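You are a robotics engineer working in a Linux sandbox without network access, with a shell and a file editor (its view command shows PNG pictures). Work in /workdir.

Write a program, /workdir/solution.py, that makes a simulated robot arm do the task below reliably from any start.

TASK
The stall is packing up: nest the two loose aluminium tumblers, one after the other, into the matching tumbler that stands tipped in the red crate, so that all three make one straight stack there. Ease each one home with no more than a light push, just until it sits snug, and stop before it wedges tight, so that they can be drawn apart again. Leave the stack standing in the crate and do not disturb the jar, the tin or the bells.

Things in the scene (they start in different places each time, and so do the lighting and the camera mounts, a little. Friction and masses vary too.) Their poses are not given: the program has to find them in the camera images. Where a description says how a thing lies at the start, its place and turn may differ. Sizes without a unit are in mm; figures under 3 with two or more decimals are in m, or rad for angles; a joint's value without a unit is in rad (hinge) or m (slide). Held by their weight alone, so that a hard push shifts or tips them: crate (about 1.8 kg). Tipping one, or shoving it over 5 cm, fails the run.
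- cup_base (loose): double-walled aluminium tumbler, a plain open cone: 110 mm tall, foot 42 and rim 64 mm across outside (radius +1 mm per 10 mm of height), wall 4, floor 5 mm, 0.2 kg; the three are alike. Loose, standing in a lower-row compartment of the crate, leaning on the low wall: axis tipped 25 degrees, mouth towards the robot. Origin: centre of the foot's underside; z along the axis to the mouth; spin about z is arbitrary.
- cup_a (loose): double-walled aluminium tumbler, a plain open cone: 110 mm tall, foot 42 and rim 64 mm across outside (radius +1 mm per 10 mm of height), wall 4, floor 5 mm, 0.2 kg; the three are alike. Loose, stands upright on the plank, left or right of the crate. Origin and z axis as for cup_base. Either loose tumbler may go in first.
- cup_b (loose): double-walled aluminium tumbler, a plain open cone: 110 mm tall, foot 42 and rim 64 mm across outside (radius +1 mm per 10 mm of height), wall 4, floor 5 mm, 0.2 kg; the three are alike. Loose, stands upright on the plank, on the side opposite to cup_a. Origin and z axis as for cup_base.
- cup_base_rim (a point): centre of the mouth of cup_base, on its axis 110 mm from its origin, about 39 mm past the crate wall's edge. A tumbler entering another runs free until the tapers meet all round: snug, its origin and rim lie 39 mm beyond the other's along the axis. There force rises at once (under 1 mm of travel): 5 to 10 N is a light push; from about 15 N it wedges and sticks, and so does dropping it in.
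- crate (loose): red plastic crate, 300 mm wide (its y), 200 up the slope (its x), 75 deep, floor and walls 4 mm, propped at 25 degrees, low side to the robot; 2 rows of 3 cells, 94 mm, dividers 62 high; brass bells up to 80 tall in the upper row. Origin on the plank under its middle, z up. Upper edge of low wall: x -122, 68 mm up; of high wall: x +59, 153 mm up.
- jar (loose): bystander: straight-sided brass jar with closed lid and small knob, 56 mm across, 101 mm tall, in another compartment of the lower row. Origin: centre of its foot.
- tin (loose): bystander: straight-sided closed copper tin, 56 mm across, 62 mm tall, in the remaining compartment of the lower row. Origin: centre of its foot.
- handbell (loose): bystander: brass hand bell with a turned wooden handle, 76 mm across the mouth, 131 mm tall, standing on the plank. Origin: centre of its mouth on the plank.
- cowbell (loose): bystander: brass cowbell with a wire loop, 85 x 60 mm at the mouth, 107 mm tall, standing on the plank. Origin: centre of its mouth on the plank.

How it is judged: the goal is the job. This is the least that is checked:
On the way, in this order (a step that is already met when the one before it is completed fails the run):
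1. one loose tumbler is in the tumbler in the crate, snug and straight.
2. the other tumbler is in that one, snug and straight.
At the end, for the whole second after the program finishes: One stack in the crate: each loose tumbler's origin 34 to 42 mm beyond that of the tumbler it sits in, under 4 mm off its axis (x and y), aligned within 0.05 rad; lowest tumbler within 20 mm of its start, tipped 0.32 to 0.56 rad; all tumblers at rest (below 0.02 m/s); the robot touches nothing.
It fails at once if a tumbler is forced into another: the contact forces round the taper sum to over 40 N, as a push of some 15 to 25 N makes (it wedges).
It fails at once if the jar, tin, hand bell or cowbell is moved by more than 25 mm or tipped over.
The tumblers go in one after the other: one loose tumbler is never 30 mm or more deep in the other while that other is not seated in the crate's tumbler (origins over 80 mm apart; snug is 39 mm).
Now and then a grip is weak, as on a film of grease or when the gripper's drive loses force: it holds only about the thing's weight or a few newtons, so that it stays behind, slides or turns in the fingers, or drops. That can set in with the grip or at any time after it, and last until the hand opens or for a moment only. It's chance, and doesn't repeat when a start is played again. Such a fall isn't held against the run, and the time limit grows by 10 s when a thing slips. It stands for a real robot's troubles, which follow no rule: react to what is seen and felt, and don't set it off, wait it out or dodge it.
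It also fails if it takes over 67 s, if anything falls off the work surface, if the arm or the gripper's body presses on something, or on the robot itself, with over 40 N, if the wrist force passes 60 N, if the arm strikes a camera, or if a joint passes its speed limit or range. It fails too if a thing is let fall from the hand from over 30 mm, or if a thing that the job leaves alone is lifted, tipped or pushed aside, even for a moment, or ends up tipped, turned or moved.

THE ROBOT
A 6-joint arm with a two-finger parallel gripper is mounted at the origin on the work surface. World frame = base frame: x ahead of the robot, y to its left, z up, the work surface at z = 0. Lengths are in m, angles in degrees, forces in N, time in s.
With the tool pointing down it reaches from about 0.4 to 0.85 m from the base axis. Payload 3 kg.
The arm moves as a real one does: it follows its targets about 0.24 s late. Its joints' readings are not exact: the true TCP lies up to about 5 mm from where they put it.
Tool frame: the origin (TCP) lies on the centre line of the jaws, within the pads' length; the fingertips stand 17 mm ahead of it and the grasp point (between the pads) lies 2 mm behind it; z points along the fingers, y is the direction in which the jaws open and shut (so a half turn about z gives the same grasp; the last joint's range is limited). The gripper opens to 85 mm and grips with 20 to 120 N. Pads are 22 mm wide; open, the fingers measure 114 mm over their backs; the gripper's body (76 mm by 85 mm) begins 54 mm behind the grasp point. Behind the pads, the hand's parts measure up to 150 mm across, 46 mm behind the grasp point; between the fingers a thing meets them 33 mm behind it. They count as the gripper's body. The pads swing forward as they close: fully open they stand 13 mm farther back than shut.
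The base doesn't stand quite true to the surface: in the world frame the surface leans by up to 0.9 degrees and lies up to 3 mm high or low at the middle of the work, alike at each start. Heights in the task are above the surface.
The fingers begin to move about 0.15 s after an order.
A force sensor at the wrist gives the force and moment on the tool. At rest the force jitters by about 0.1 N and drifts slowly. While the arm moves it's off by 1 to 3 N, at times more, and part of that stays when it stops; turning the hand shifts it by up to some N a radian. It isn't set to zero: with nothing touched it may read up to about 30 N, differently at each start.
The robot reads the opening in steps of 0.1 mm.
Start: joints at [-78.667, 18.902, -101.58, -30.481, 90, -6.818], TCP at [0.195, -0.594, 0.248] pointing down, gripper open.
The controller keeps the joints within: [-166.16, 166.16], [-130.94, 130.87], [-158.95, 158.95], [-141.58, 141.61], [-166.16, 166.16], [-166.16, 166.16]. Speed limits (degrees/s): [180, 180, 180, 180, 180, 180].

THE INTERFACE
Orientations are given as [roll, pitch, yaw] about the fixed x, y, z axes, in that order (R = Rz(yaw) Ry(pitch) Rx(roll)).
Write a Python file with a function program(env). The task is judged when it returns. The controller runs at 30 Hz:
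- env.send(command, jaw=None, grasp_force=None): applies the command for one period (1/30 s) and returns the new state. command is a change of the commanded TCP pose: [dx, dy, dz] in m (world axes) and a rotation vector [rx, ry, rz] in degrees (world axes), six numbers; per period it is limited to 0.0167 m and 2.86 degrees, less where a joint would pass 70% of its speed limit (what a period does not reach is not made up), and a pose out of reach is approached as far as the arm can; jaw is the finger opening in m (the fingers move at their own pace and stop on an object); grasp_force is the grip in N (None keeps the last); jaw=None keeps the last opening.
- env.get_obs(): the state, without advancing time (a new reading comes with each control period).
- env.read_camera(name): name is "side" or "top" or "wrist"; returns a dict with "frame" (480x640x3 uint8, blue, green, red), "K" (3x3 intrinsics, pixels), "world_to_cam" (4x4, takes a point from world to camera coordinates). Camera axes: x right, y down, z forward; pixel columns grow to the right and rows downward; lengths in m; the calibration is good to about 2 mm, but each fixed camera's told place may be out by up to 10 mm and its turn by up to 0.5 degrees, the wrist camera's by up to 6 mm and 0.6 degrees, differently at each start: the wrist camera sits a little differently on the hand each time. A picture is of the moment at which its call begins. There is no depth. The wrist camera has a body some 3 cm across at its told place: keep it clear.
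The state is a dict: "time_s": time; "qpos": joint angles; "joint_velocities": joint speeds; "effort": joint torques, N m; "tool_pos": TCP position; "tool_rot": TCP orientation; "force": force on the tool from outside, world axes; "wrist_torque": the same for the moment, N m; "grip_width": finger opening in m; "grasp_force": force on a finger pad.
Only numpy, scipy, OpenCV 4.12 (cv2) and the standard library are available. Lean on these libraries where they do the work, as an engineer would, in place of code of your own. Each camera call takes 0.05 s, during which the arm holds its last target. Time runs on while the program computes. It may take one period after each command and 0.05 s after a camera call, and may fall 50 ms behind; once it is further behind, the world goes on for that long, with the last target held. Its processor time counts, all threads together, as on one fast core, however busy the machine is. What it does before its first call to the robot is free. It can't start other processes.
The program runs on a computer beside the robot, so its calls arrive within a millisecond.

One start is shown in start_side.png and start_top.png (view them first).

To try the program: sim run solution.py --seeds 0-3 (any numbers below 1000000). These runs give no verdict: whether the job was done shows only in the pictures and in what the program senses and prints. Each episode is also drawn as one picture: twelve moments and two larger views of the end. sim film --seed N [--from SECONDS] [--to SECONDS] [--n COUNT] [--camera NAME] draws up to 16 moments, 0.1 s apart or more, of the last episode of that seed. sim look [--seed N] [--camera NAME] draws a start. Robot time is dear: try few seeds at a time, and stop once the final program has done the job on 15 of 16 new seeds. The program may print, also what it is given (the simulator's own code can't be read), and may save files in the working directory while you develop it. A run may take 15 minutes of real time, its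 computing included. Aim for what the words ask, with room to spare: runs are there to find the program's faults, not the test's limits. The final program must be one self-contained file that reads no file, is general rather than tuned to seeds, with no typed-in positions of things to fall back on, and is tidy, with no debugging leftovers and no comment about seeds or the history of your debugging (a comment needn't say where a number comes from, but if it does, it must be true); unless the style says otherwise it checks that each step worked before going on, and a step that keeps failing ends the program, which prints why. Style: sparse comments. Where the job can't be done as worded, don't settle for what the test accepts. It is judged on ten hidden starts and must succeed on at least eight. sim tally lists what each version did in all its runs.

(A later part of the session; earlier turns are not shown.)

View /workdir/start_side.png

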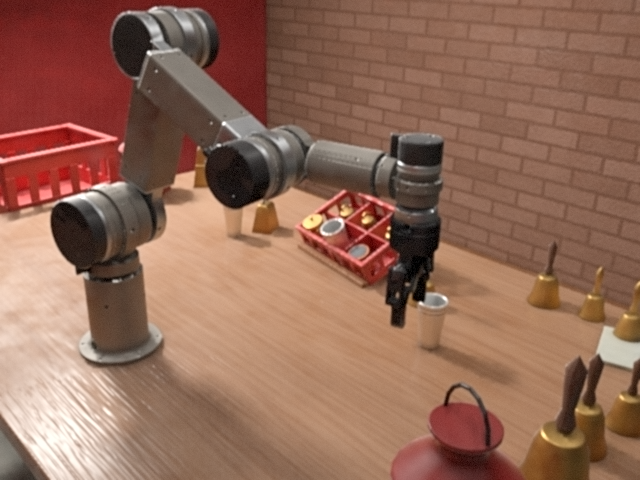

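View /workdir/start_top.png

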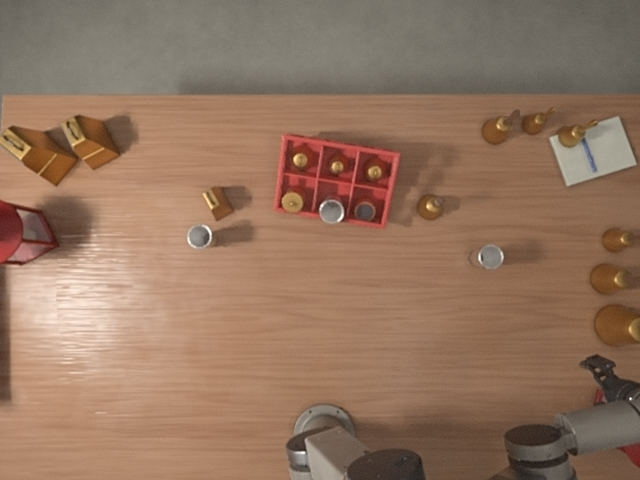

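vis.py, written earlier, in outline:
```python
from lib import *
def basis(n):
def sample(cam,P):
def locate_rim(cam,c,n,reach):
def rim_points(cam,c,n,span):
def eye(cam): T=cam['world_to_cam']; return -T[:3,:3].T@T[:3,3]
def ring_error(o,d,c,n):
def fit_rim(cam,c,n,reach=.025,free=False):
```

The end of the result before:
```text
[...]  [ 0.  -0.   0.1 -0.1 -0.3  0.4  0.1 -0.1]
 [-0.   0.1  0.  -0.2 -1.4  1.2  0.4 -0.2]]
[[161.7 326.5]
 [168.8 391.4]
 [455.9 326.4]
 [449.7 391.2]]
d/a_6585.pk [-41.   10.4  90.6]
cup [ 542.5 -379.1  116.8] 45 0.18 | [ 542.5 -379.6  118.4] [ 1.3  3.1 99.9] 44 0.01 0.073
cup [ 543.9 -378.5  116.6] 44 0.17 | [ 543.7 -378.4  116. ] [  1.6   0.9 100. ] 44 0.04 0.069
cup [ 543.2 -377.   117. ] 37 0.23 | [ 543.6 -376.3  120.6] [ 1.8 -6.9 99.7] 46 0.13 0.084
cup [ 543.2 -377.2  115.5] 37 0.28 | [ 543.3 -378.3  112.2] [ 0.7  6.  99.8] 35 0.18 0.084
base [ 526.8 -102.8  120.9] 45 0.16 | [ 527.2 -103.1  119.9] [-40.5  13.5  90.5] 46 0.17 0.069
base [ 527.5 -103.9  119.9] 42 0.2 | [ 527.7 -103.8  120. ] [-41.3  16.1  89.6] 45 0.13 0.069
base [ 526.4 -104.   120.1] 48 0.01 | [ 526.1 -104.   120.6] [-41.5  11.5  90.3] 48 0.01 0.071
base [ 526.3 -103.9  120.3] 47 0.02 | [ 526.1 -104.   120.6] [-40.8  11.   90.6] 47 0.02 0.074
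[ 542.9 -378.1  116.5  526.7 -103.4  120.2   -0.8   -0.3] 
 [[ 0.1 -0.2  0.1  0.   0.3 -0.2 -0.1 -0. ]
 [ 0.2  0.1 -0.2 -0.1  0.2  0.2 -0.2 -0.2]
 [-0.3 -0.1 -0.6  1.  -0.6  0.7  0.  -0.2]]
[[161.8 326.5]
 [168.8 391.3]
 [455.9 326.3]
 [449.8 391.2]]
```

```bash
cd /workdir; cat >> vis.py <<'E'
PAD_HALF=.011; TIP=.004
def pad_outline(gap):
    pts,out=[],[]
    for s in (-1,1):
        y=s*gap/2
        for a,b,n,o in (([.008,y,TIP],[-.008,y,TIP],10,[0,-s,0]),
                        ([-PAD_HALF,y,TIP-.003],[-PAD_HALF,y,TIP-.02],10,[-.7,-.7*s,0]),
                        ([PAD_HALF,y+s*.001,TIP],[PAD_HALF,y+s*.006,TIP],6,[.8,0,.6])):
            pts.append(np.linspace(a,b,n)); out.append(np.tile(o,(n,1)))
    return np.vstack(pts),np.vstack(out)
def mount_shift(cam,o):
    cam=dict(cam,world_to_cam=cam['world_to_cam']@pose(o))
    img=np.log(cv2.GaussianBlur(cam['frame'][...,2].astype(np.float32),(0,0),1)+30)
    P,N=pad_outline(o['grip_width']); g=np.mgrid[-4:5,-4:5,-4:5].reshape(3,-1).T; t=np.zeros(3)
    for step in (.002,.0008,.0003,.0001):
        T=t+step*g; w=max(step*.8,.0005)
        def at(Q):
            uv=project(cam,Q[None]-T[:,None]).astype(np.float32); return cv2.remap(img,uv[...,0],uv[...,1],cv2.INTER_LINEAR,borderMode=cv2.BORDER_REPLICATE)
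        s=(at(P+w*N)-at(P-w*N)).mean(1); t=T[s.argmax()]
    return t,s.max()
E
cat > t3.py <<'E'
from vis import *
import pickle,glob,time
np.set_printoptions(precision=1,suppress=True)
I=[]
for fn in glob.glob('d/a_*'):
    D=pickle.load(open(fn,'rb')); print(fn)
    for tag,o,cam in D['S'][0:9]:
        t0=time.time();t,s=mount_shift(cam,o);print(t*1e3,s,time.time()-t0)
        if tag=='start':
            im=cv2.resize(cam['frame'][300:,100:540],None,fx=4,fy=4)
            c=dict(cam,world_to_cam=cam['world_to_cam']@pose(o))
            for p in project(c,pad_outline(o['grip_width'])[0]-t): cv2.circle(im,tuple(((p+.5-[100,300])*4).astype(int)),2,(0,255,0),-1)
            I.append(im)
cv2.imwrite('m.png',np.vstack(I))
E
python3 t3.py
```

View /workdir/m.png

```text
d/a_5886.pk
[ 2.6 -1.3  1.4] 0.5874844 0.05746030807495117
[ 2.6 -1.3  1.3] 0.52274865 0.05348348617553711
[ 2.9 -1.3  1.4] 0.5450318 0.0531003475189209
[ 2.9 -1.4  1.6] 0.5847833 0.054097890853881836
[ 2.9 -1.3  1.4] 0.5575771 0.05317187309265137
[ 3.  -1.4  1.7] 0.4971992 0.03518414497375488
[ 2.7 -1.3  1.2] 0.5237957 0.03527688980102539
[ 2.8 -1.3  1.3] 0.46679294 0.03397059440612793
[ 2.6 -1.5  2. ] 0.38733706 0.040300846099853516
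d/a_6585.pk
[-2.  -0.7  4.8] 0.6410418 0.05254340171813965
[-2.2 -0.8  4.7] 0.67834246 0.03209042549133301
[-1.9 -0.7  4.7] 0.66354644 0.02641582489013672
[-2.  -0.8  4.9] 0.72260946 0.0273740291595459
[-2.  -0.8  4.8] 0.6988668 0.028334379196166992
[-2.  -0.8  4.6] 0.6453156 0.028986454010009766
[-2.1 -0.8  4.9] 0.68593407 0.03132152557373047
[-2.  -0.7  4.4] 0.50828046 0.03438401222229004
[-1.6 -0.7  4.8] 0.4648321 0.027391433715820312
```

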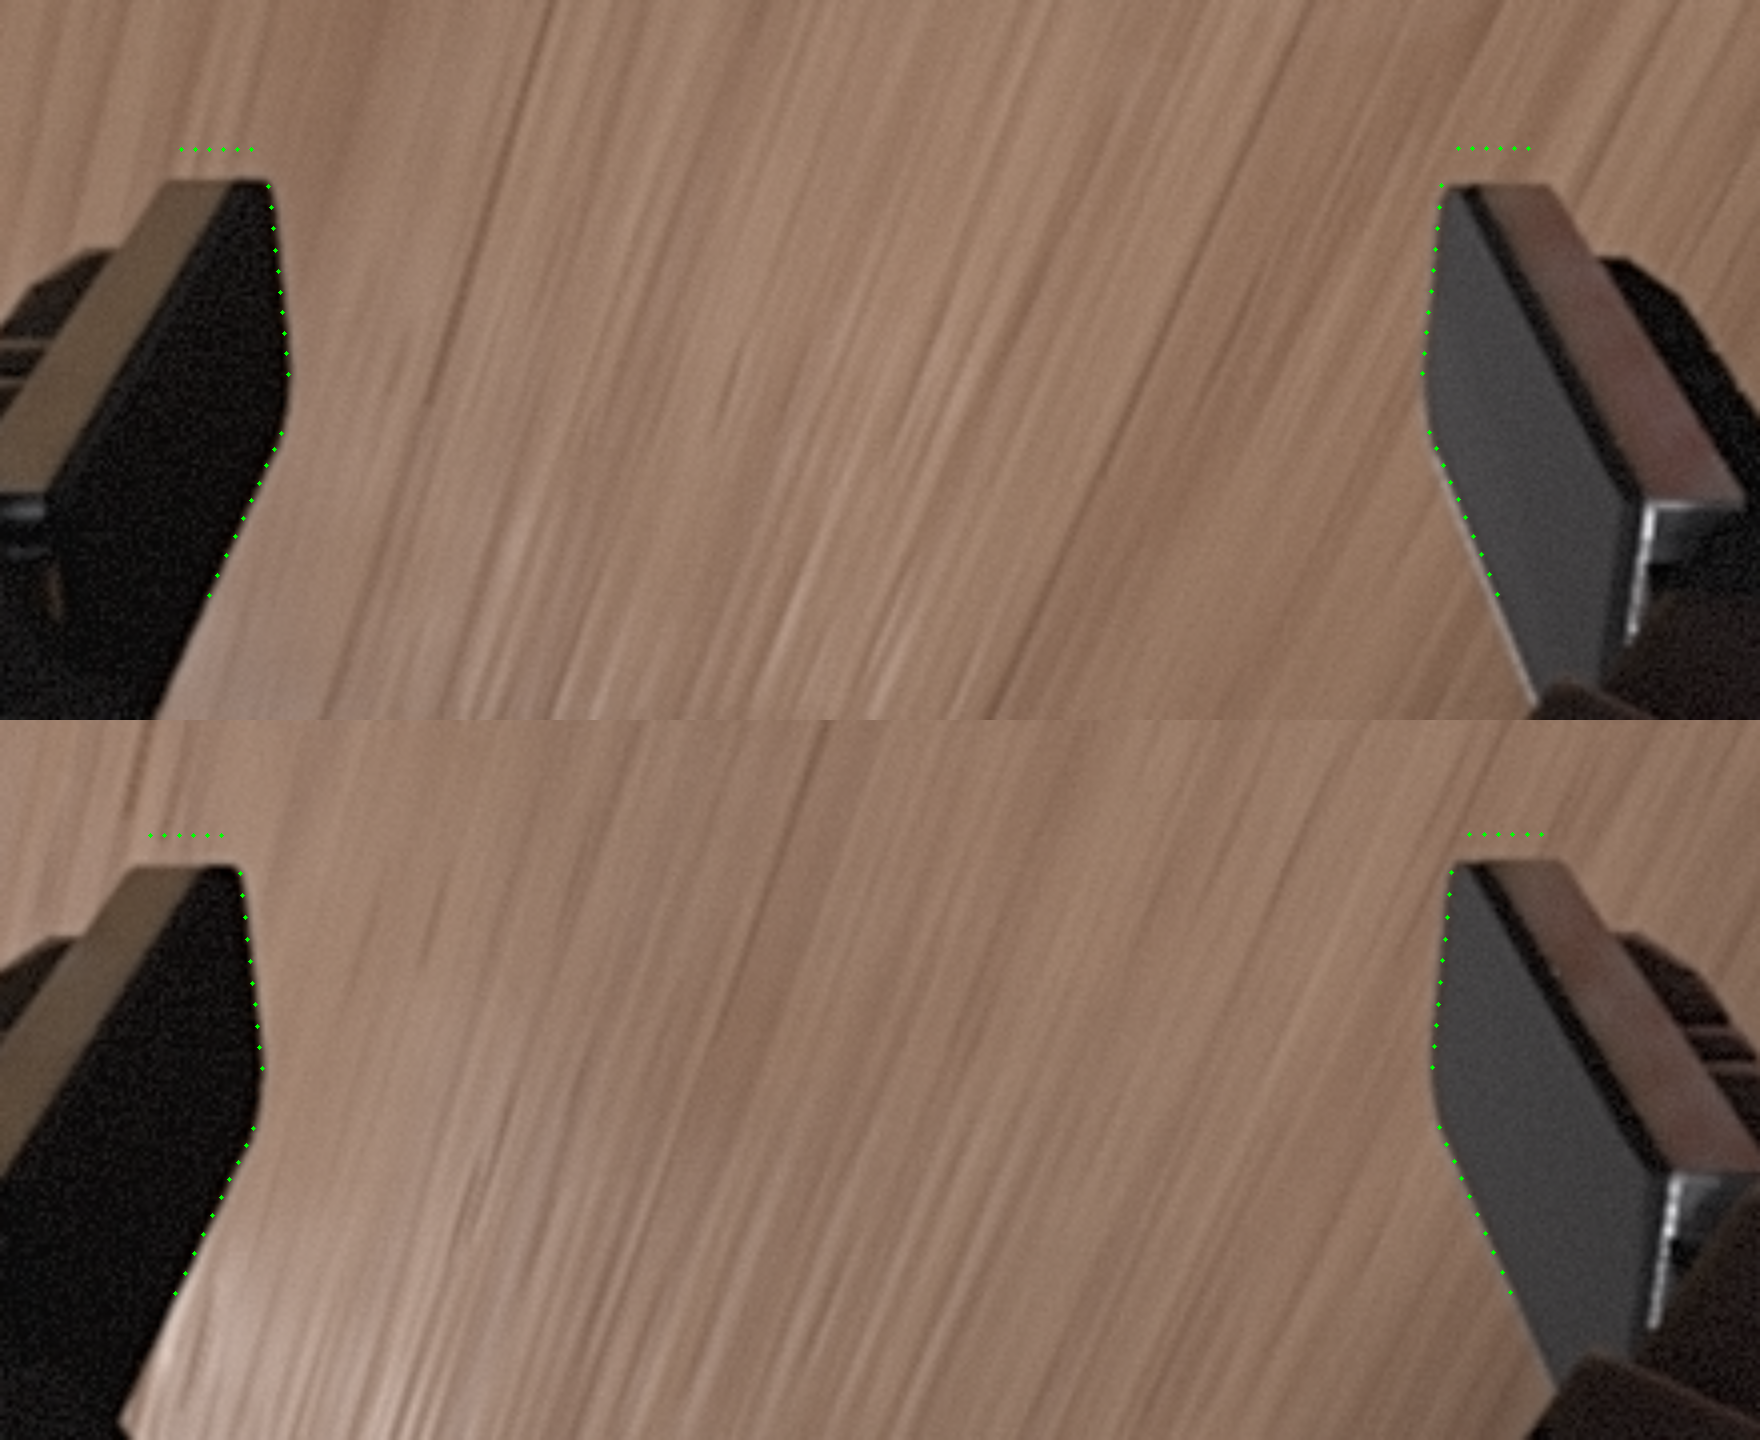

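```bash
cd /workdir; sed -i 's/PAD_HALF=.011/PAD_HALF=.0098/' vis.py; (cat lib.py; tail -n +2 vis.py; cat arm.py) > p2.py; cat >> p2.py <<'E'
import pickle
np.set_printoptions(precision=1,suppress=True)
def program(env):
    A=Arm(env); S=[]
    top=env.read_camera('top'); t,_=mount_shift(env.read_camera('wrist'),A.obs)
    def look(tag,w=.55):
        A.wait(w); cam=env.read_camera('wrist'); M=np.eye(4); M[:3,3]=-A.rot.apply(t); cam['world_to_cam']=cam['world_to_cam']@M
        S.append((tag,A.obs,cam)); return cam
    def inhand(tag,w=.3):
        cam=look(tag,w); r=fit_rim(cam,A.pos+A.rot.apply([0,0,-.014]),A.rot.apply([0,0,-1]),.01); r2=fit_rim(cam,r[0],r[1],.003,True)
        h=A.rot.inv().apply(r[0]-A.pos); print(tag,round(A.obs['time_s'],1),h*1e3,r[2],A.rot.inv().apply(r2[1])*57,A.obs['grip_width'],A.obs['grasp_force'],A.obs['force']); return h
    f=find_crate(top); P=[p for v,p in peaks(cup_score(top,.112),3)]
    P.sort(key=lambda p:np.linalg.norm(p-f.x[:2])); base=np.r_[P[0],.117]; cups=sorted(P[1:],key=lambda p:p[1])
    ax=Rot.from_euler('z',f.x[2]).apply([-np.sin(TILT),0,np.cos(TILT)])
    RI=tool_R(ax,f.x[2]-np.pi/2)
    A.move(base+.1*ax+RI.apply([-.045,0,0]),RI,v=.4); base=fit_rim(look('base'),base,ax)[0]
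    A.move(base+.07*ax); base=fit_rim(look('base'),base,ax)[0]
    for k,c in enumerate(cups):
        c=np.r_[c,.11]
        A.move(c+[0,0,.09],tool_R(UP,0)); c=fit_rim(look('cup'),c,UP)[0]
        A.move(c+[0,0,-.014],v=.15); inhand('open',.5)
        A.wait(.9,jaw=.04,grasp_force=60); inhand('grip',0.04)
        A.move(c+[0,0,.14]); h=inhand('lift')
        A.move(base+.125*ax-RI.apply(h),RI); h=inhand('pre',.6)
        snug=base+.039*ax-RI.apply(h)
        F0=np.mean([l['force'] for l in A.log[-5:]],0)
        A.move(snug+.008*ax,v=.05); A.wait(.3)
        n0=len(A.log)
        for i in range(200):
            A.step(A.p-ax*.003*DT)
            if (A.obs['force']-F0)@ax>5: break
        A.wait(.7)
        for l in A.log[n0::2]: print(round(l['time_s'],2),RI.inv().apply(l['cp']-snug)*1e3,RI.inv().apply(l['tool_pos']-snug)*1e3,RI.inv().apply(l['force']-F0),RI.inv().apply(l['wrist_torque']-A.log[n0]['wrist_torque'])*100)
        inhand('seated',.04)
        A.wait(.6,jaw=.085); inhand('rel',.04)
        A.move(A.p+ax*.085,v=.2); b=fit_rim(look('base'),base+.039*ax,ax)[0]; print('step',RI.inv().apply(b-base)*1e3); base=b
    pickle.dump(dict(S=S,top=top,base=base,ax=ax,cups=cups,log=A.log),open('d/b_%d.pk'%(f.x[0]*1e4),'wb'))
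E
sim run p2.py --seeds 4
```

```text
seed 4: ran (42.1 s)
  peaks (forces smoothed over 0.04 s; joint_speed as a share of its limit): {'wrist_N': 17.86, 'joint_speed': 0.43}
  printed:
    open 9.8 [  0.3  -1.4 -13.5] 19 [  7.7   0.3 -56.5] 0.08534599999999999 0.0 [-5.5 -1.8 -2.2]
    grip 10.8 [  1.4  -1.1 -14.5] 18 [  3.    2.5 -56.9] 0.06129899999999999 60.97186154220253 [-8.3  3.6 14.6]
    lift 11.9 [  0.2  -0.8 -12.9] 25 [  1.    2.2 -56.9] 0.06129899999999999 65.42169436812401 [-6.2 -1.7 -3.7]
    pre 15.6 [  0.7  -0.1 -14.7] 27 [  3.8  -0.9 -56.9] 0.06129899999999999 65.46645099297166 [-8.9  0.6 -5.4]
    18.42 [-0.   0.  -7.9] [ 0.2 -0.5 -8.7] [ 0.8 -1.  -0.5] [0. 0. 0.]
    18.48 [-0.  -0.  -7.7] [ 0.1 -0.5 -8.6] [ 0.5 -1.  -0.3] [-0.2 -0.2  0.4]
    18.55 [-0.  -0.  -7.5] [ 0.1 -0.5 -8.5] [ 0.7 -1.  -0.5] [ 1.8  1.1 -0.2]
    18.62 [-0.  -0.  -7.3] [ 0.1 -0.5 -8.4] [ 0.6 -1.1 -0.6] [ 3.8  1.7 -1.5]
    18.68 [-0.  -0.  -7.1] [ 0.1 -0.5 -8.2] [ 0.6 -0.9 -0.8] [ 4.   2.1 -1.7]
    18.75 [-0.  -0.  -6.9] [ 0.1 -0.5 -8.1] [ 0.7 -1.1 -1.1] [ 6.1  0.7 -0.3]
    18.82 [-0.  -0.  -6.7] [ 0.1 -0.5 -7.9] [ 0.4 -1.  -1.3] [ 9.4 -0.6 -1.6]
    18.88 [-0.  -0.  -6.5] [ 0.1 -0.5 -7.7] [ 0.7 -1.2 -1.7] [10.7 -0.4 -1.1]
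    18.95 [-0.  -0.  -6.3] [ 0.1 -0.5 -7.5] [ 0.6 -1.4 -1.8] [13.4 -0.  -1.1]
    19.02 [-0.  -0.  -6.1] [ 0.1 -0.5 -7.3] [ 0.5 -1.4 -2. ] [18.  -1.9 -1. ]
    19.08 [-0.  -0.  -5.9] [ 0.1 -0.5 -7.1] [ 0.5 -1.7 -2.1] [18.4  0.3 -1.6]
    19.15 [-0.  -0.  -5.7] [ 0.1 -0.5 -6.9] [ 0.3 -1.7 -2.4] [22.7 -3.6 -1.1]
    19.22 [-0.  -0.  -5.5] [ 0.1 -0.5 -6.7] [ 0.5 -1.7 -2.6] [26.1 -1.  -2.7]
    19.28 [-0.  -0.  -5.3] [ 0.1 -0.5 -6.5] [ 0.4 -1.8 -2.7] [30.5 -1.9 -2.2]
    19.35 [-0.  -0.  -5.1] [ 0.1 -0.6 -6.3] [ 0.1 -2.  -3.2] [33.9 -2.2  0.1]
    19.42 [-0.  -0.  -4.9] [ 0.1 -0.6 -6.1] [ 0.3 -1.8 -3.3] [35.7 -4.  -2.3]
    19.48 [-0.  -0.  -4.7] [ 0.1 -0.6 -5.9] [ 0.2 -2.2 -3.6] [42.1 -3.3 -1.3]
    19.55 [-0.  -0.  -4.5] [ 0.1 -0.6 -5.8] [-0.1 -2.2 -3.9] [42.4 -4.6 -1.7]
    19.62 [-0.  -0.  -4.3] [ 0.1 -0.6 -5.6] [-0.2 -2.4 -4.2] [46.7 -6.3 -1.9]
    19.68 [-0.  -0.  -4.1] [ 0.1 -0.6 -5.4] [-0.  -2.6 -4.7] [51.3 -7.1 -2.7]
    19.75 [-0.  -0.  -3.9] [ 0.1 -0.6 -5.2] [-0.2 -2.4 -4.8] [54.1 -7.5 -1.5]
    19.82 [-0.  -0.  -3.8] [ 0.1 -0.6 -5. ] [-0.4 -2.4 -5.2] [56.7 -8.5 -2.7]
    19.88 [-0.  -0.  -3.8] [ 0.1 -0.6 -4.8] [-0.2 -2.9 -5.5] [57.  -9.9 -0.9]
    19.95 [-0.  -0.  -3.8] [ 0.1 -0.6 -4.6] [-0.6 -2.6 -5.7] [ 61.3 -11.2  -2.4]
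    20.02 [-0.  -0.  -3.8] [ 0.1 -0.6 -4.5] [-0.6 -2.8 -5.9] [ 64.1 -10.   -2.5]
    20.08 [-0.  -0.  -3.8] [ 0.1 -0.6 -4.4] [-0.6 -2.9 -6.1] [ 66.4 -12.4  -1.5]
    20.15 [-0.  -0.  -3.8] [ 0.1 -0.5 -4.4] [-0.6 -2.9 -6.7] [ 68.5 -13.3  -2.3]
    20.22 [-0.  -0.  -3.8] [ 0.1 -0.5 -4.4] [-0.7 -3.  -6.8] [ 69.3 -12.1  -0.1]
    20.28 [-0.  -0.  -3.8] [ 0.1 -0.5 -4.4] [-0.7 -3.1 -7. ] [ 69.1 -12.2  -1.1]
    20.35 [-0.  -0.  -3.8] [ 0.1 -0.5 -4.4] [-0.6 -2.9 -7. ] [ 70.6 -11.4  -3. ]
    20.42 [-0.  -0.  -3.8] [ 0.1 -0.5 -4.4] [-0.7 -2.9 -7.1] [ 72.6 -12.8  -2.7]
    20.48 [-0.  -0.  -3.8] [ 0.1 -0.5 -4.4] [-0.5 -3.2 -6.8] [ 72.9 -12.9  -2.1]
    seated 20.5 [ -0.    0.  -13.1] 32 [  0.9  -1.5 -57. ] 0.06129899999999999 65.97365191206336 [-8.8  1.3  2.1]
    rel 21.2 [ -0.6   0.3 -11.8] 33 [ -1.2  -1.3 -57. ] 0.08492899999999999 0.0 [-9.   0.9 -3.3]
    step [ -0.8  -0.2 -39.8]
    open 27.8 [  0.2  -2.3 -16.4] 19 [  0.4   3.7 -56.9] 0.08492899999999999 0.0 [-5.8 -1.7 -2.2]
    grip 28.7 [  0.4  -0.7 -12.9] 13 [  3.4  -4.5 -56.7] 0.06129899999999999 61.09303160570562 [-8.3 -7.5 13.5]
    lift 29.9 [ -0.8  -0.4 -11.4] 16 [  6.1  -1.  -56.7] 0.06116 65.2986325090751 [-5.3 -2.2 -3.1]
    pre 33.6 [ -0.1  -0.1 -14.8] 25 [  1.6  -0.7 -57. ] 0.06116 65.32616129145026 [-8.9  0.9 -5.4]
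    36.45 [-0.   0.  -7.9] [ 0.2 -0.5 -8.7] [ 0.4 -0.8 -0.6] [0. 0. 0.]
    36.52 [-0.  -0.  -7.7] [ 0.2 -0.5 -8.6] [ 0.5 -0.9 -0.7] [1.9 3.1 0.4]
    36.58 [-0.  -0.  -7.5] [ 0.1 -0.5 -8.5] [ 0.4 -1.  -0.8] [2.8 3.  2.3]
    36.65 [-0.  -0.  -7.3] [ 0.1 -0.5 -8.4] [ 0.5 -1.2 -0.9] [3.5 3.4 2.3]
    36.72 [-0.  -0.  -7.1] [ 0.1 -0.5 -8.2] [ 0.5 -0.9 -0.6] [4.9 2.7 1.2]
    36.78 [-0.  -0.  -6.9] [ 0.1 -0.5 -8. ] [ 0.4 -1.5 -0.8] [9.5 4.3 2.8]
    36.85 [-0.  -0.  -6.7] [ 0.1 -0.5 -7.9] [ 0.6 -1.3 -0.6] [8.9 4.2 3.6]
    36.92 [-0.  -0.  -6.5] [ 0.1 -0.5 -7.7] [ 0.3 -1.3 -0.9] [10.   2.8  1.8]
    36.98 [-0.  -0.  -6.3] [ 0.1 -0.5 -7.5] [ 0.5 -1.6 -0.8] [14.   3.6  2.9]
    37.05 [-0.  -0.  -6.1] [ 0.1 -0.5 -7.3] [ 0.5 -1.5 -0.8] [14.1  4.3  3.8]
    37.12 [-0.  -0.  -5.9] [ 0.1 -0.5 -7.1] [ 0.8 -1.6 -0.8] [17.2  5.4  1.5]
    37.18 [-0.  -0.  -5.7] [ 0.1 -0.5 -6.9] [ 0.5 -1.4 -0.8] [17.7  6.5  1.1]
    37.25 [-0.  -0.  -5.5] [ 0.1 -0.5 -6.7] [ 0.8 -1.5 -1. ] [20.   7.2  3.1]
    37.32 [-0.  -0.  -5.3] [ 0.1 -0.5 -6.5] [ 0.9 -1.5 -1.1] [22.4  6.4  0. ]
    37.38 [-0.  -0.  -5.1] [ 0.1 -0.5 -6.3] [ 0.4 -1.6 -1.3] [22.7  6.3  1.2]
    37.45 [-0.  -0.  -4.9] [ 0.1 -0.5 -6.1] [ 0.2 -1.7 -1.5] [23.5  4.6  3.2]
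    37.52 [-0.  -0.  -4.7] [ 0.1 -0.5 -5.9] [ 0.6 -1.9 -1.7] [26.1  3.4  2.6]
    37.58 [-0.  -0.  -4.5] [ 0.1 -0.5 -5.7] [ 0.4 -1.8 -1.9] [27.6  2.5  2.7]
    37.65 [-0.  -0.  -4.3] [ 0.1 -0.5 -5.5] [ 0.2 -2.1 -2.2] [29.4  0.7  3.3]
    37.72 [-0.  -0.  -4.1] [ 0.1 -0.5 -5.3] [ 0.1 -2.  -2.5] [30.2 -0.1  1.9]
    37.78 [-0.  -0.  -3.9] [ 0.1 -0.5 -5.1] [ 0. -2. -3.] [32.4 -2.9  2.1]
    37.85 [-0.  -0.  -3.7] [ 0.1 -0.5 -5. ] [ 0.1 -2.1 -3.4] [35.4 -2.2  0.1]
    37.92 [-0.  -0.  -3.5] [ 0.  -0.5 -4.8] [ 0.2 -1.7 -3.7] [35.7 -4.1  1.5]
    37.98 [-0.  -0.  -3.3] [ 0.  -0.5 -4.6] [-0.1 -1.8 -4.6] [38.2 -8.   0.7]
    38.05 [-0.  -0.  -3.1] [ 0.  -0.6 -4.4] [-0.3 -1.9 -5. ] [ 38.  -10.2   2.8]
    38.12 [-0. -0. -3.] [ 0.  -0.6 -4.2] [-0.1 -1.7 -6. ] [40.1 -9.3  1.7]
    38.18 [-0. -0. -3.] [ 0.  -0.6 -4. ] [-0.2 -1.8 -6.5] [ 42.6 -12.3   1.4]
    38.25 [-0. -0. -3.] [ 0.  -0.6 -3.9] [-0.3 -1.9 -6.9] [ 44.8 -13.8   2.1]
    38.32 [-0. -0. -3.] [ 0.  -0.6 -3.8] [-0.3 -1.7 -7.2] [ 43.  -12.9   1.9]
    38.38 [-0. -0. -3.] [ 0.  -0.6 -3.7] [-0.3 -1.9 -7.2] [ 44.3 -12.5   2.8]
    38.45 [-0. -0. -3.] [ 0.  -0.6 -3.7] [-0.2 -1.7 -7.8] [ 39.6 -12.4   1.3]
    38.52 [-0. -0. -3.] [-0.  -0.6 -3.7] [-0.3 -1.6 -7.6] [ 41.1 -12.1   2.5]
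    38.58 [-0. -0. -3.] [-0.  -0.6 -3.7] [-0.2 -1.8 -7.5] [ 40.1 -11.1   2.2]
    38.65 [-0. -0. -3.] [-0.  -0.6 -3.7] [-0.1 -1.9 -7.5] [ 41.5 -10.8   3.2]
    38.72 [-0. -0. -3.] [-0.  -0.6 -3.7] [-0.2 -1.9 -7.6] [ 40.7 -13.2   2.3]
    38.78 [-0. -0. -3.] [-0.  -0.6 -3.7] [-0.4 -1.8 -7.8] [ 39.7 -12.5   3.4]
    seated 38.8 [ -0.6   0.1 -13.8] 27 [  0.4  -2.  -57. ] 0.06129899999999999 65.77304720878601 [-10.6   1.7   2.4]
    rel 39.5 [ -0.9   0.5 -12.9] 32 [ -1.5  -0.2 -57. ] 0.08492899999999999 0.0 [-8.6  0.5 -3.4]
    step [ -0.6  -0.1 -39.5]
seed 4 drawn, picture: /workdir/pics/film_5_4.png
1 run
```

View /workdir/pics/film_5_4.png

```bash
cd /workdir; python3 -c "
import cv2,numpy as np,pickle,glob
D=pickle.load(open(glob.glob('d/b_*')[0],'rb'))
I=[D['S'][i][2]['frame'] for i in (0,3,4,5,6,7,8,9,16)]
cv2.imwrite('m.png',np.vstack([np.hstack(I[i:i+3]) for i in range(0,9,3)]))
np.set_printoptions(precision=1,suppress=True)
for l in D['log']:
  if 9.6<l['time_s']<11.4 or 27.6<l['time_s']<28.8: print(round(l['time_s'],2),l['force'],round(l['grip_width']*1e3,1),round(l['grasp_force'],1))
"
```

View /workdir/m.png

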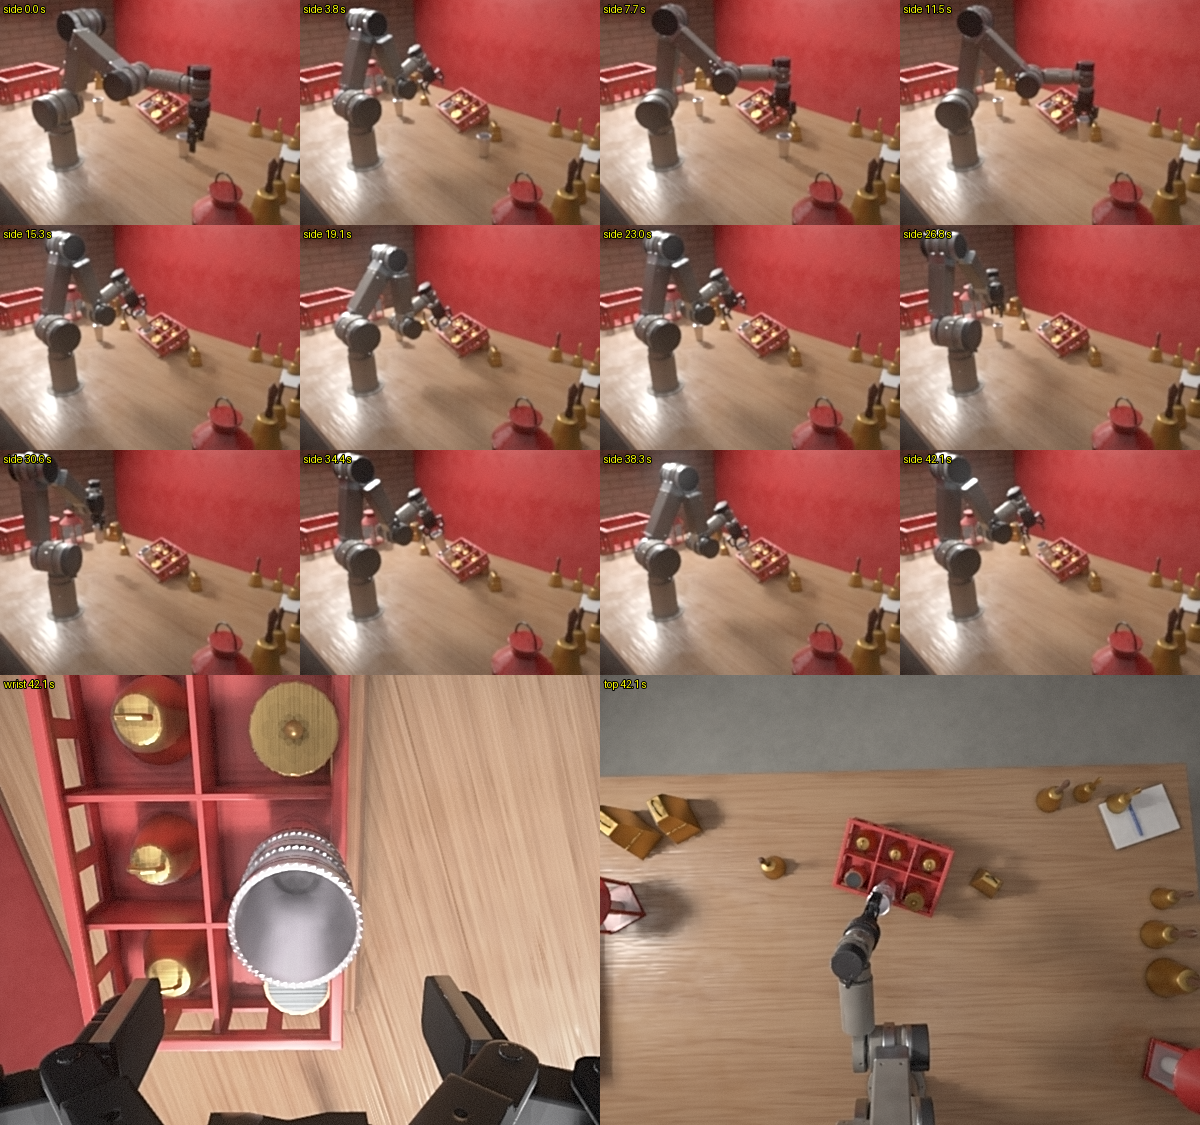

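```text
9.62 [-5.6 -1.9 -2.2] 85.3 0.0
9.65 [-5.4 -1.9 -2.1] 85.3 0.0
9.68 [-5.4 -1.7 -2. ] 85.3 0.0
9.72 [-5.5 -1.6 -2.1] 85.3 0.0
9.75 [-5.4 -1.7 -2.2] 85.3 0.0
9.78 [-5.5 -1.8 -2.2] 85.3 0.0
9.87 [-5.4 -1.9 -2.2] 85.3 0.0
9.9 [-5.8 -1.9 -2.4] 85.3 0.0
9.93 [-5.4 -1.8 -2.3] 85.3 0.0
9.97 [-5.4 -2.  -2.2] 85.3 0.0
10.0 [-5.5 -1.9 -2.5] 84.0 0.0
10.03 [-5.5 -1.7 -2.5] 79.8 0.0
10.07 [-5.6 -1.8 -2.5] 75.5 0.0
10.1 [-5.4 -1.6 -2.4] 70.9 0.0
10.13 [-5.5 -1.7 -2.4] 66.3 0.0
10.17 [-7.7  2.3 28.3] 61.7 59.9
10.2 [-7.5  4.2 13.1] 61.4 61.5
10.23 [-8.6  4.3 14.8] 61.3 61.0
10.27 [-8.4  3.8 14.6] 61.3 61.0
10.3 [-8.4  3.7 14.5] 61.3 61.0
10.33 [-8.6  3.5 14.6] 61.3 61.0
10.37 [-8.3  3.7 14.5] 61.3 61.0
10.4 [-8.3  3.9 14.6] 61.3 61.0
10.43 [-8.5  3.6 14.5] 61.3 61.0
10.47 [-8.4  3.6 14.5] 61.3 61.0
10.5 [-8.4  3.5 14.4] 61.3 61.0
10.53 [-8.4  3.6 14.6] 61.3 61.0
10.57 [-8.2  3.7 14.5] 61.3 61.0
10.6 [-8.2  3.6 14.5] 61.3 61.0
10.63 [-8.4  3.6 14.4] 61.3 61.0
10.67 [-8.3  3.7 14.5] 61.3 61.0
10.7 [-8.3  3.7 14.6] 61.3 61.0
10.73 [-8.2  3.6 14.6] 61.3 61.0
10.77 [-8.3  3.6 14.6] 61.3 61.0
10.85 [-8.4  3.8 14.5] 61.3 61.0
10.88 [-8.5  3.6 14.6] 61.3 61.0
10.92 [-8.2  3.8 14.5] 61.3 61.0
10.95 [-8.4  3.7 14.6] 61.3 61.0
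10.98 [-8.3  3.6 14.5] 61.3 61.0
11.02 [-5.4 -1.3 -4.4] 61.3 65.4
11.05 [-5.4 -1.  -5. ] 61.3 65.4
11.08 [-5.6 -1.2 -5. ] 61.3 65.4
11.12 [-6.4 -1.7 -5.1] 61.3 65.4
11.15 [-5. -2. -5.] 61.3 65.4
11.18 [-6.6 -2.3 -6.6] 61.3 65.4
11.22 [-6.6 -0.8 -5.7] 61.3 65.4
11.25 [-6.2 -1.3 -6. ] 61.3 65.4
11.28 [-6.2 -2.  -5.1] 61.3 65.4
11.32 [-6.6 -1.5 -6.5] 61.3 65.4
11.35 [-7.2 -1.5 -6.2] 61.3 65.4
11.38 [-8.   0.1 -5.6] 61.3 65.4
27.62 [-6.1 -2.  -2.5] 84.9 0.0
27.65 [-6.4 -1.6 -2.4] 84.9 0.0
27.68 [-5.9 -1.8 -2.1] 84.9 0.0
27.72 [-5.6 -1.7 -2.3] 84.9 0.0
27.75 [-5.8 -1.7 -2.2] 84.9 0.0
27.83 [-5.8 -1.8 -2.1] 84.9 0.0
27.87 [-5.8 -1.7 -2.1] 84.9 0.0
27.9 [-5.9 -1.6 -2.2] 84.9 0.0
27.93 [-5.8 -1.5 -2.1] 84.9 0.0
27.97 [-5.9 -1.5 -2.3] 83.5 0.0
28.0 [-5.9 -1.5 -2.3] 79.4 0.0
28.03 [-6.  -1.7 -2.4] 75.1 0.0
28.07 [-5.8 -1.5 -2.3] 70.5 0.0
28.1 [-5.8 -1.6 -2.2] 65.7 0.0
28.13 [-5.2 -4.1 20.4] 61.6 61.7
28.17 [-8.2 -7.4 12.5] 61.3 61.5
28.2 [-8.4 -7.6 13.5] 61.3 61.1
28.23 [-8.3 -7.5 13.6] 61.3 61.1
28.27 [-8.1 -7.3 13.5] 61.3 61.1
28.3 [-8.3 -7.6 13.5] 61.3 61.1
28.33 [-8.4 -7.5 13.5] 61.3 61.1
28.37 [-8.3 -7.4 13.5] 61.3 61.1
28.4 [-8.2 -7.5 13.5] 61.3 61.1
28.43 [-8.2 -7.4 13.6] 61.3 61.1
28.47 [-8.3 -7.4 13.6] 61.3 61.1
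28.5 [-8.1 -7.5 13.5] 61.3 61.1
28.53 [-8.2 -7.4 13.4] 61.3 61.1
28.57 [-8.4 -7.5 13.6] 61.3 61.1
28.6 [-8.3 -7.4 13.7] 61.3 61.1
28.63 [-8.3 -7.4 13.4] 61.3 61.1
28.67 [-8.4 -7.5 13.6] 61.3 61.1
28.7 [-8.2 -7.5 13.6] 61.3 61.1
28.73 [-8.3 -7.5 13.5] 61.3 61.1
```

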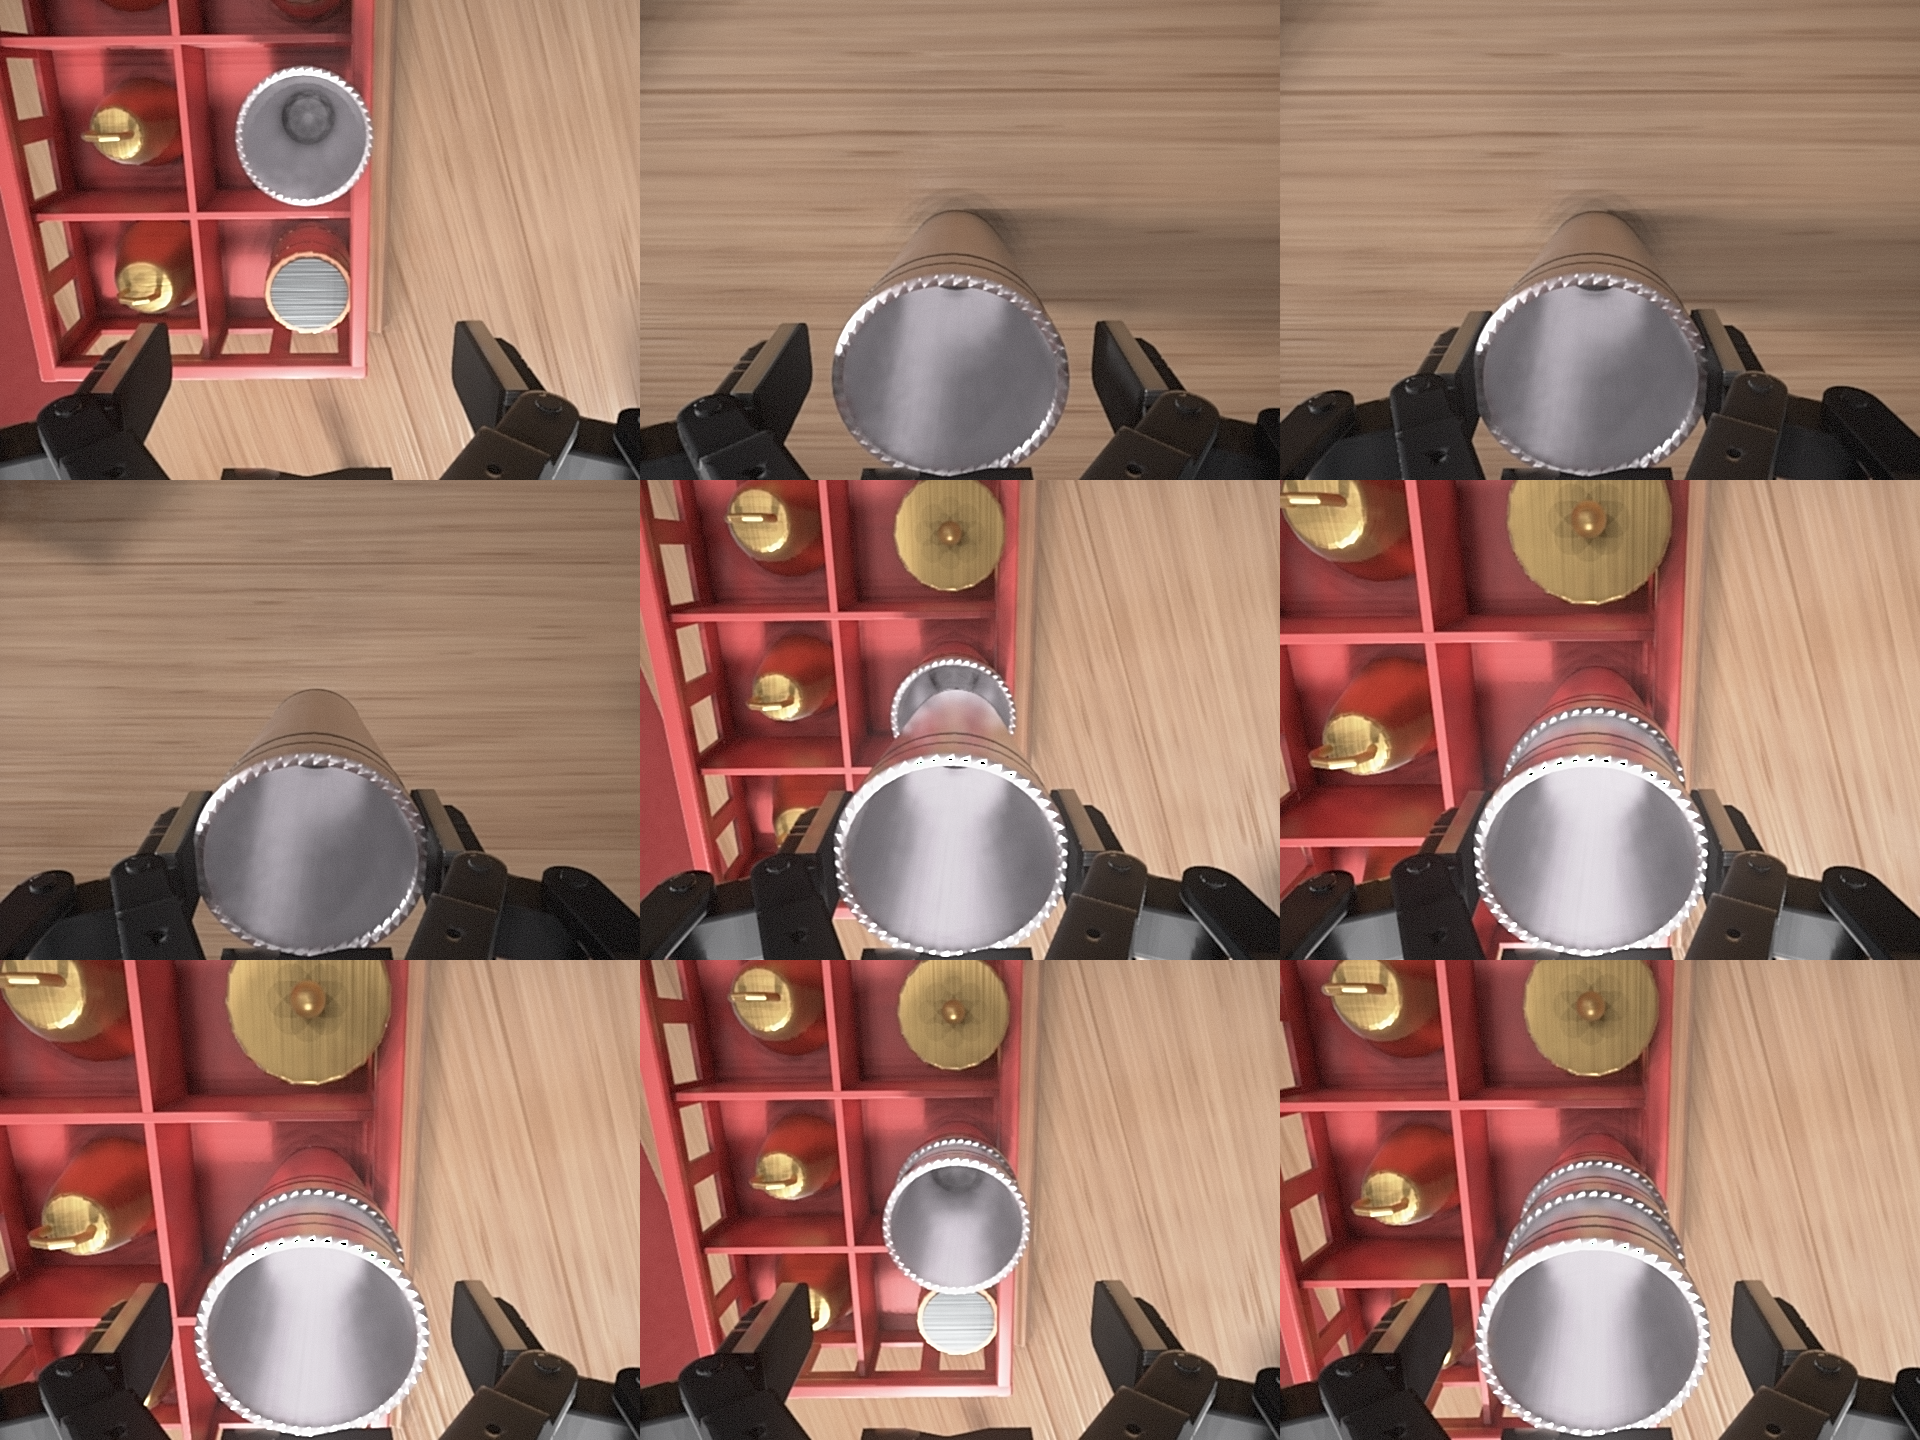

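```bash
cd /workdir; cat > t4.py <<'E'
from vis import *
import pickle,glob,time
np.set_printoptions(precision=1,suppress=True,linewidth=200)
def edge_points(cam,c,n,span,R=.032):
    u,v=basis(n); th=(np.arange(288)+.5)*2*np.pi/288; step=1e-4; k=int((span+.0016)/step)
    r=R+step*np.arange(-k,k+1)
    ray=np.cos(th)[:,None]*u+np.sin(th)[:,None]*v
    im=sample(cam,c+r[None,:,None]*ray[:,None]).reshape(48,6,-1,3).mean(1)
    x=np.arange(-15,16); kern=(x*np.exp(-x**2/72.)); kern=kern[None]/kern[16:].sum()
    s=cv2.filter2D(im[...,2]-im[...,0],-1,kern)[:,15:-15]
    i=s.argmax(1); ok=(s.max(1)>12)&(i>0)&(i<s.shape[1]-1)
    ins=im[np.arange(48),np.maximum(i,0)]; ok&=ins[:,0]>.85*ins[:,2]
    ray=ray.reshape(48,6,3).mean(1); ray/=np.linalg.norm(ray,axis=1)[:,None]
    P=c+r[15+i][:,None]*ray
    uv=project(cam,c+(R+span)*ray)
    ok&=(uv[:,0]>4)&(uv[:,0]<635)&(uv[:,1]>4)&(uv[:,1]<475)
    return P[ok]
def tube(o,d,c,n):
    q=o+d*(((c-o)@n)/(d@n))[:,None]-c; r=np.linalg.norm(q,axis=1); e=q/r[:,None]
    return (r-RIM_R)/np.hypot(1,(e*d).sum(1)/(d@n))
def fit2(cam,c,n,reach=.025,free=False):
    c=locate_rim(cam,c,n,reach); o=eye(cam)
    for span in (.005,.003,.002):
        d=edge_points(cam,c,n,span)-o
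        u,v=basis(n); fr=free and span<.005
        nn=lambda x:unit(n+x[3]*u*.03+x[4]*v*.03) if fr else n
        f=least_squares(lambda x:(tube(o,d,c+x[:3]*1e-3,nn(x))-.002)*1e3,np.zeros(5 if fr else 3),loss='cauchy',f_scale=.3,max_nfev=15)
        c=c+f.x[:3]*1e-3; n=nn(f.x)
    return c,n,int((abs(f.fun)<.5).sum()),np.median(abs(f.fun))
if __name__=='__main__':
  for fn in glob.glob('d/a_*'):
    D=pickle.load(open(fn,'rb')); print(fn,D['ax']*100)
    for tag,o,cam in D['S'][1:9]:
        c,n=(np.r_[D['cups'][0],.11],UP) if tag=='cup' else (D['base'],D['ax'])
        r0=fit_rim(cam,c,n);r=fit2(cam,c,n);r2=fit2(cam,c,n,free=True)
        print(tag,r0[0]*1e3,r[0]*1e3,r[2],round(r[3],2),'|',r2[0]*1e3,r2[1]*100,r2[2],round(r2[3],2))
  D=pickle.load(open(glob.glob('d/b_*')[0],'rb'))
  for tag,o,cam in D['S']:
    T=pose(o); cam=dict(cam,world_to_cam=cam['world_to_cam']@T)
    c=np.array([0,0,-.014]) if tag not in('base','cup') else np.array([0,0,.085]);n=-UP
    r0=fit_rim(cam,c,n,.05);r=fit2(cam,c,n,.05);r2=fit2(cam,c,n,.05,free=True)
    print(tag,r0[0]*1e3,r[0]*1e3,r[2],round(r[3],2),'|',r2[0]*1e3,r2[1]*57,r2[2],round(r2[3],2))
E
python3 t4.py
```

```text
d/a_5886.pk [-41.7   6.7  90.6]
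cup [ 560.4 -249.7  110.7] [ 560.4 -249.2  109.2] 48 0.09 | [ 560.5 -249.4  109.7] [  1.1   1.7 100. ] 48 0.06
cup [ 558.3 -255.9  110.6] [ 557.6 -256.2  109.5] 39 0.1 | [ 558.1 -255.9  110.5] [-1.   3.9 99.9] 44 0.11
cup [ 564.2 -258.2  110.7] [ 564.4 -258.7  109.9] 41 0.11 | [ 564.4 -258.8  108.8] [ 0.3  4.1 99.9] 42 0.04
cup [ 564.  -258.   110.9] [ 564.2 -258.8  110. ] 42 0.08 | [ 564.1 -259.   109.4] [ -0.2   1.9 100. ] 42 0.03
base [495.  138.3 117.8] [495.2 137.8 116.7] 40 0.18 | [496.  137.3 115.2] [-37.8  12.7  91.7] 43 0.11
base [490.1 140.2 112.6] [489.8 139.9 111.6] 37 0.15 | [489.6 140.4 114.4] [-45.2  10.8  88.5] 43 0.16
base [492.6 146.5 114.1] [493.  146.6 112.9] 46 0.13 | [492.9 146.7 113.1] [-41.3   7.8  90.7] 46 0.1
base [492.6 146.7 114.7] [493.1 147.1 113.2] 48 0.12 | [492.8 147.  113.9] [-41.3   8.8  90.6] 47 0.06
d/a_6585.pk [-41.   10.4  90.6]
cup [ 542.5 -379.1  116.8] [ 542.5 -378.   113.4] 45 0.08 | [ 542.6 -378.2  114.1] [  0.6   1.6 100. ] 45 0.07
cup [ 543.9 -378.5  116.6] [ 542.9 -378.7  114.2] 45 0.11 | [ 543.2 -378.6  115.3] [ -1.6   2.5 100. ] 46 0.08
cup [ 543.2 -377.   117. ] [ 543.2 -377.8  115.2] 44 0.17 | [ 543.2 -378.1  113.3] [ 0.9  7.  99.7] 45 0.04
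cup [ 543.2 -377.2  115.5] [ 543.6 -377.7  115.2] 45 0.15 | [ 543.6 -378.   114.1] [ 1.5  3.5 99.9] 45 0.05
base [ 526.8 -102.8  120.9] [ 527.3 -103.6  119.3] 41 0.17 | [ 528.2 -104.   117.6] [-35.9  17.7  91.6] 47 0.11
base [ 527.5 -103.9  119.9] [ 527.5 -104.2  118.1] 38 0.16 | [ 527.5 -103.8  119.8] [-42.2  15.5  89.3] 41 0.12
base [ 526.4 -104.   120.1] [ 527.6 -103.4  117.8] 48 0.1 | [ 527.4 -103.4  118.2] [-40.7  11.5  90.6] 48 0.09
base [ 526.3 -103.9  120.3] [ 527.4 -103.1  118.3] 47 0.11 | [ 527.  -103.3  119. ] [-40.6  12.3  90.5] 47 0.08
base [50.7 -6.  83.3] [ 50.8  -4.8 107.9] 48 0.09 | [ 50.8  -4.9 107.6] [ -0.9  -0.9 -57. ] 48 0.09
base [ 0.4  1.5 69.8] [-0.4  1.4 71.8] 48 0.06 | [-0.3  1.3 71.4] [ -0.6  -0.4 -57. ] 48 0.04
cup [ 2.   8.8 88.3] [ 1.6  9.1 89.8] 46 0.08 | [ 1.7  8.9 89.3] [ -0.7  -1.6 -57. ] 46 0.07
open [  0.2  -1.4 -13.4] [ -0.2  -0.2 -12.3] 38 0.06 | [  0.1  -0.3 -12.7] [ -0.7  -0.8 -57. ] 39 0.06
grip [  1.4  -1.1 -14.5] [ -0.   -0.2 -12.2] 24 0.08 | [  0.4  -0.4 -12.9] [ -0.8  -0.7 -57. ] 25 0.08
lift [  0.2  -0.9 -12.9] [ -0.3  -0.2 -11.6] 22 0.08 | [  0.5  -0.4 -12.9] [ -1.6  -1.  -57. ] 24 0.09
pre [  0.8  -0.  -14.8] [ -0.4  -0.2 -11.7] 26 0.15 | [ -0.2  -0.4 -12. ] [ -0.1  -1.3 -57. ] 26 0.06
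seated [  0.1   0.1 -13.5] [ -0.7  -0.2 -11.4] 26 0.11 | [ -0.9  -0.3 -11.2] [  0.5  -0.9 -57. ] 26 0.07
rel [ -0.5   0.3 -12. ] [ -1.3   0.1 -10.1] 39 0.12 | [ -0.9   0.1 -10.7] [ -1.5  -0.3 -57. ] 40 0.05
base [-0.4  1.  73.1] [-1.7  0.9 76.1] 42 0.12 | [-1.4  0.9 75.3] [ -1.3  -0.6 -57. ] 42 0.06
cup [ 3.6  3.5 95.5] [ 2.5  3.9 98.4] 42 0.11 | [ 2.6  3.6 98.1] [ -0.5  -2.2 -57. ] 43 0.04
open [  0.2  -2.3 -16.4] [ -1.    0.4 -12.4] 32 0.13 | [ -0.6   0.3 -12.9] [ -1.1  -0.9 -57. ] 34 0.07
grip [  0.4  -0.7 -12.9] [ -1.2  -0.  -11.9] 23 0.14 | [ -0.7  -0.3 -12.6] [ -0.7  -1.3 -57. ] 24 0.06
lift [ -0.8  -0.5 -11.4] [ -1.3  -0.1 -11.6] 23 0.11 | [ -0.5  -0.4 -12.9] [ -1.4  -1.1 -57. ] 23 0.05
pre [ -0.   -0.1 -14.9] [ -1.4  -0.1 -11.6] 24 0.13 | [ -1.5  -0.3 -11.6] [  0.5  -1.3 -57. ] 25 0.06
seated [ -0.6  -0.1 -14. ] [ -1.7  -0.1 -11.3] 26 0.12 | [ -1.7  -0.2 -11.4] [  0.  -1. -57.] 27 0.06
rel [ -1.1   0.6 -12.5] [ -2.    0.4 -10.3] 40 0.14 | [ -1.7   0.4 -10.8] [ -1.1  -0.3 -57. ] 40 0.05
base [-1.2  1.2 72.6] [-2.4  1.3 75.8] 37 0.14 | [-1.9  1.1 74.5] [ -2.4  -1.1 -56.9] 37 0.06
```

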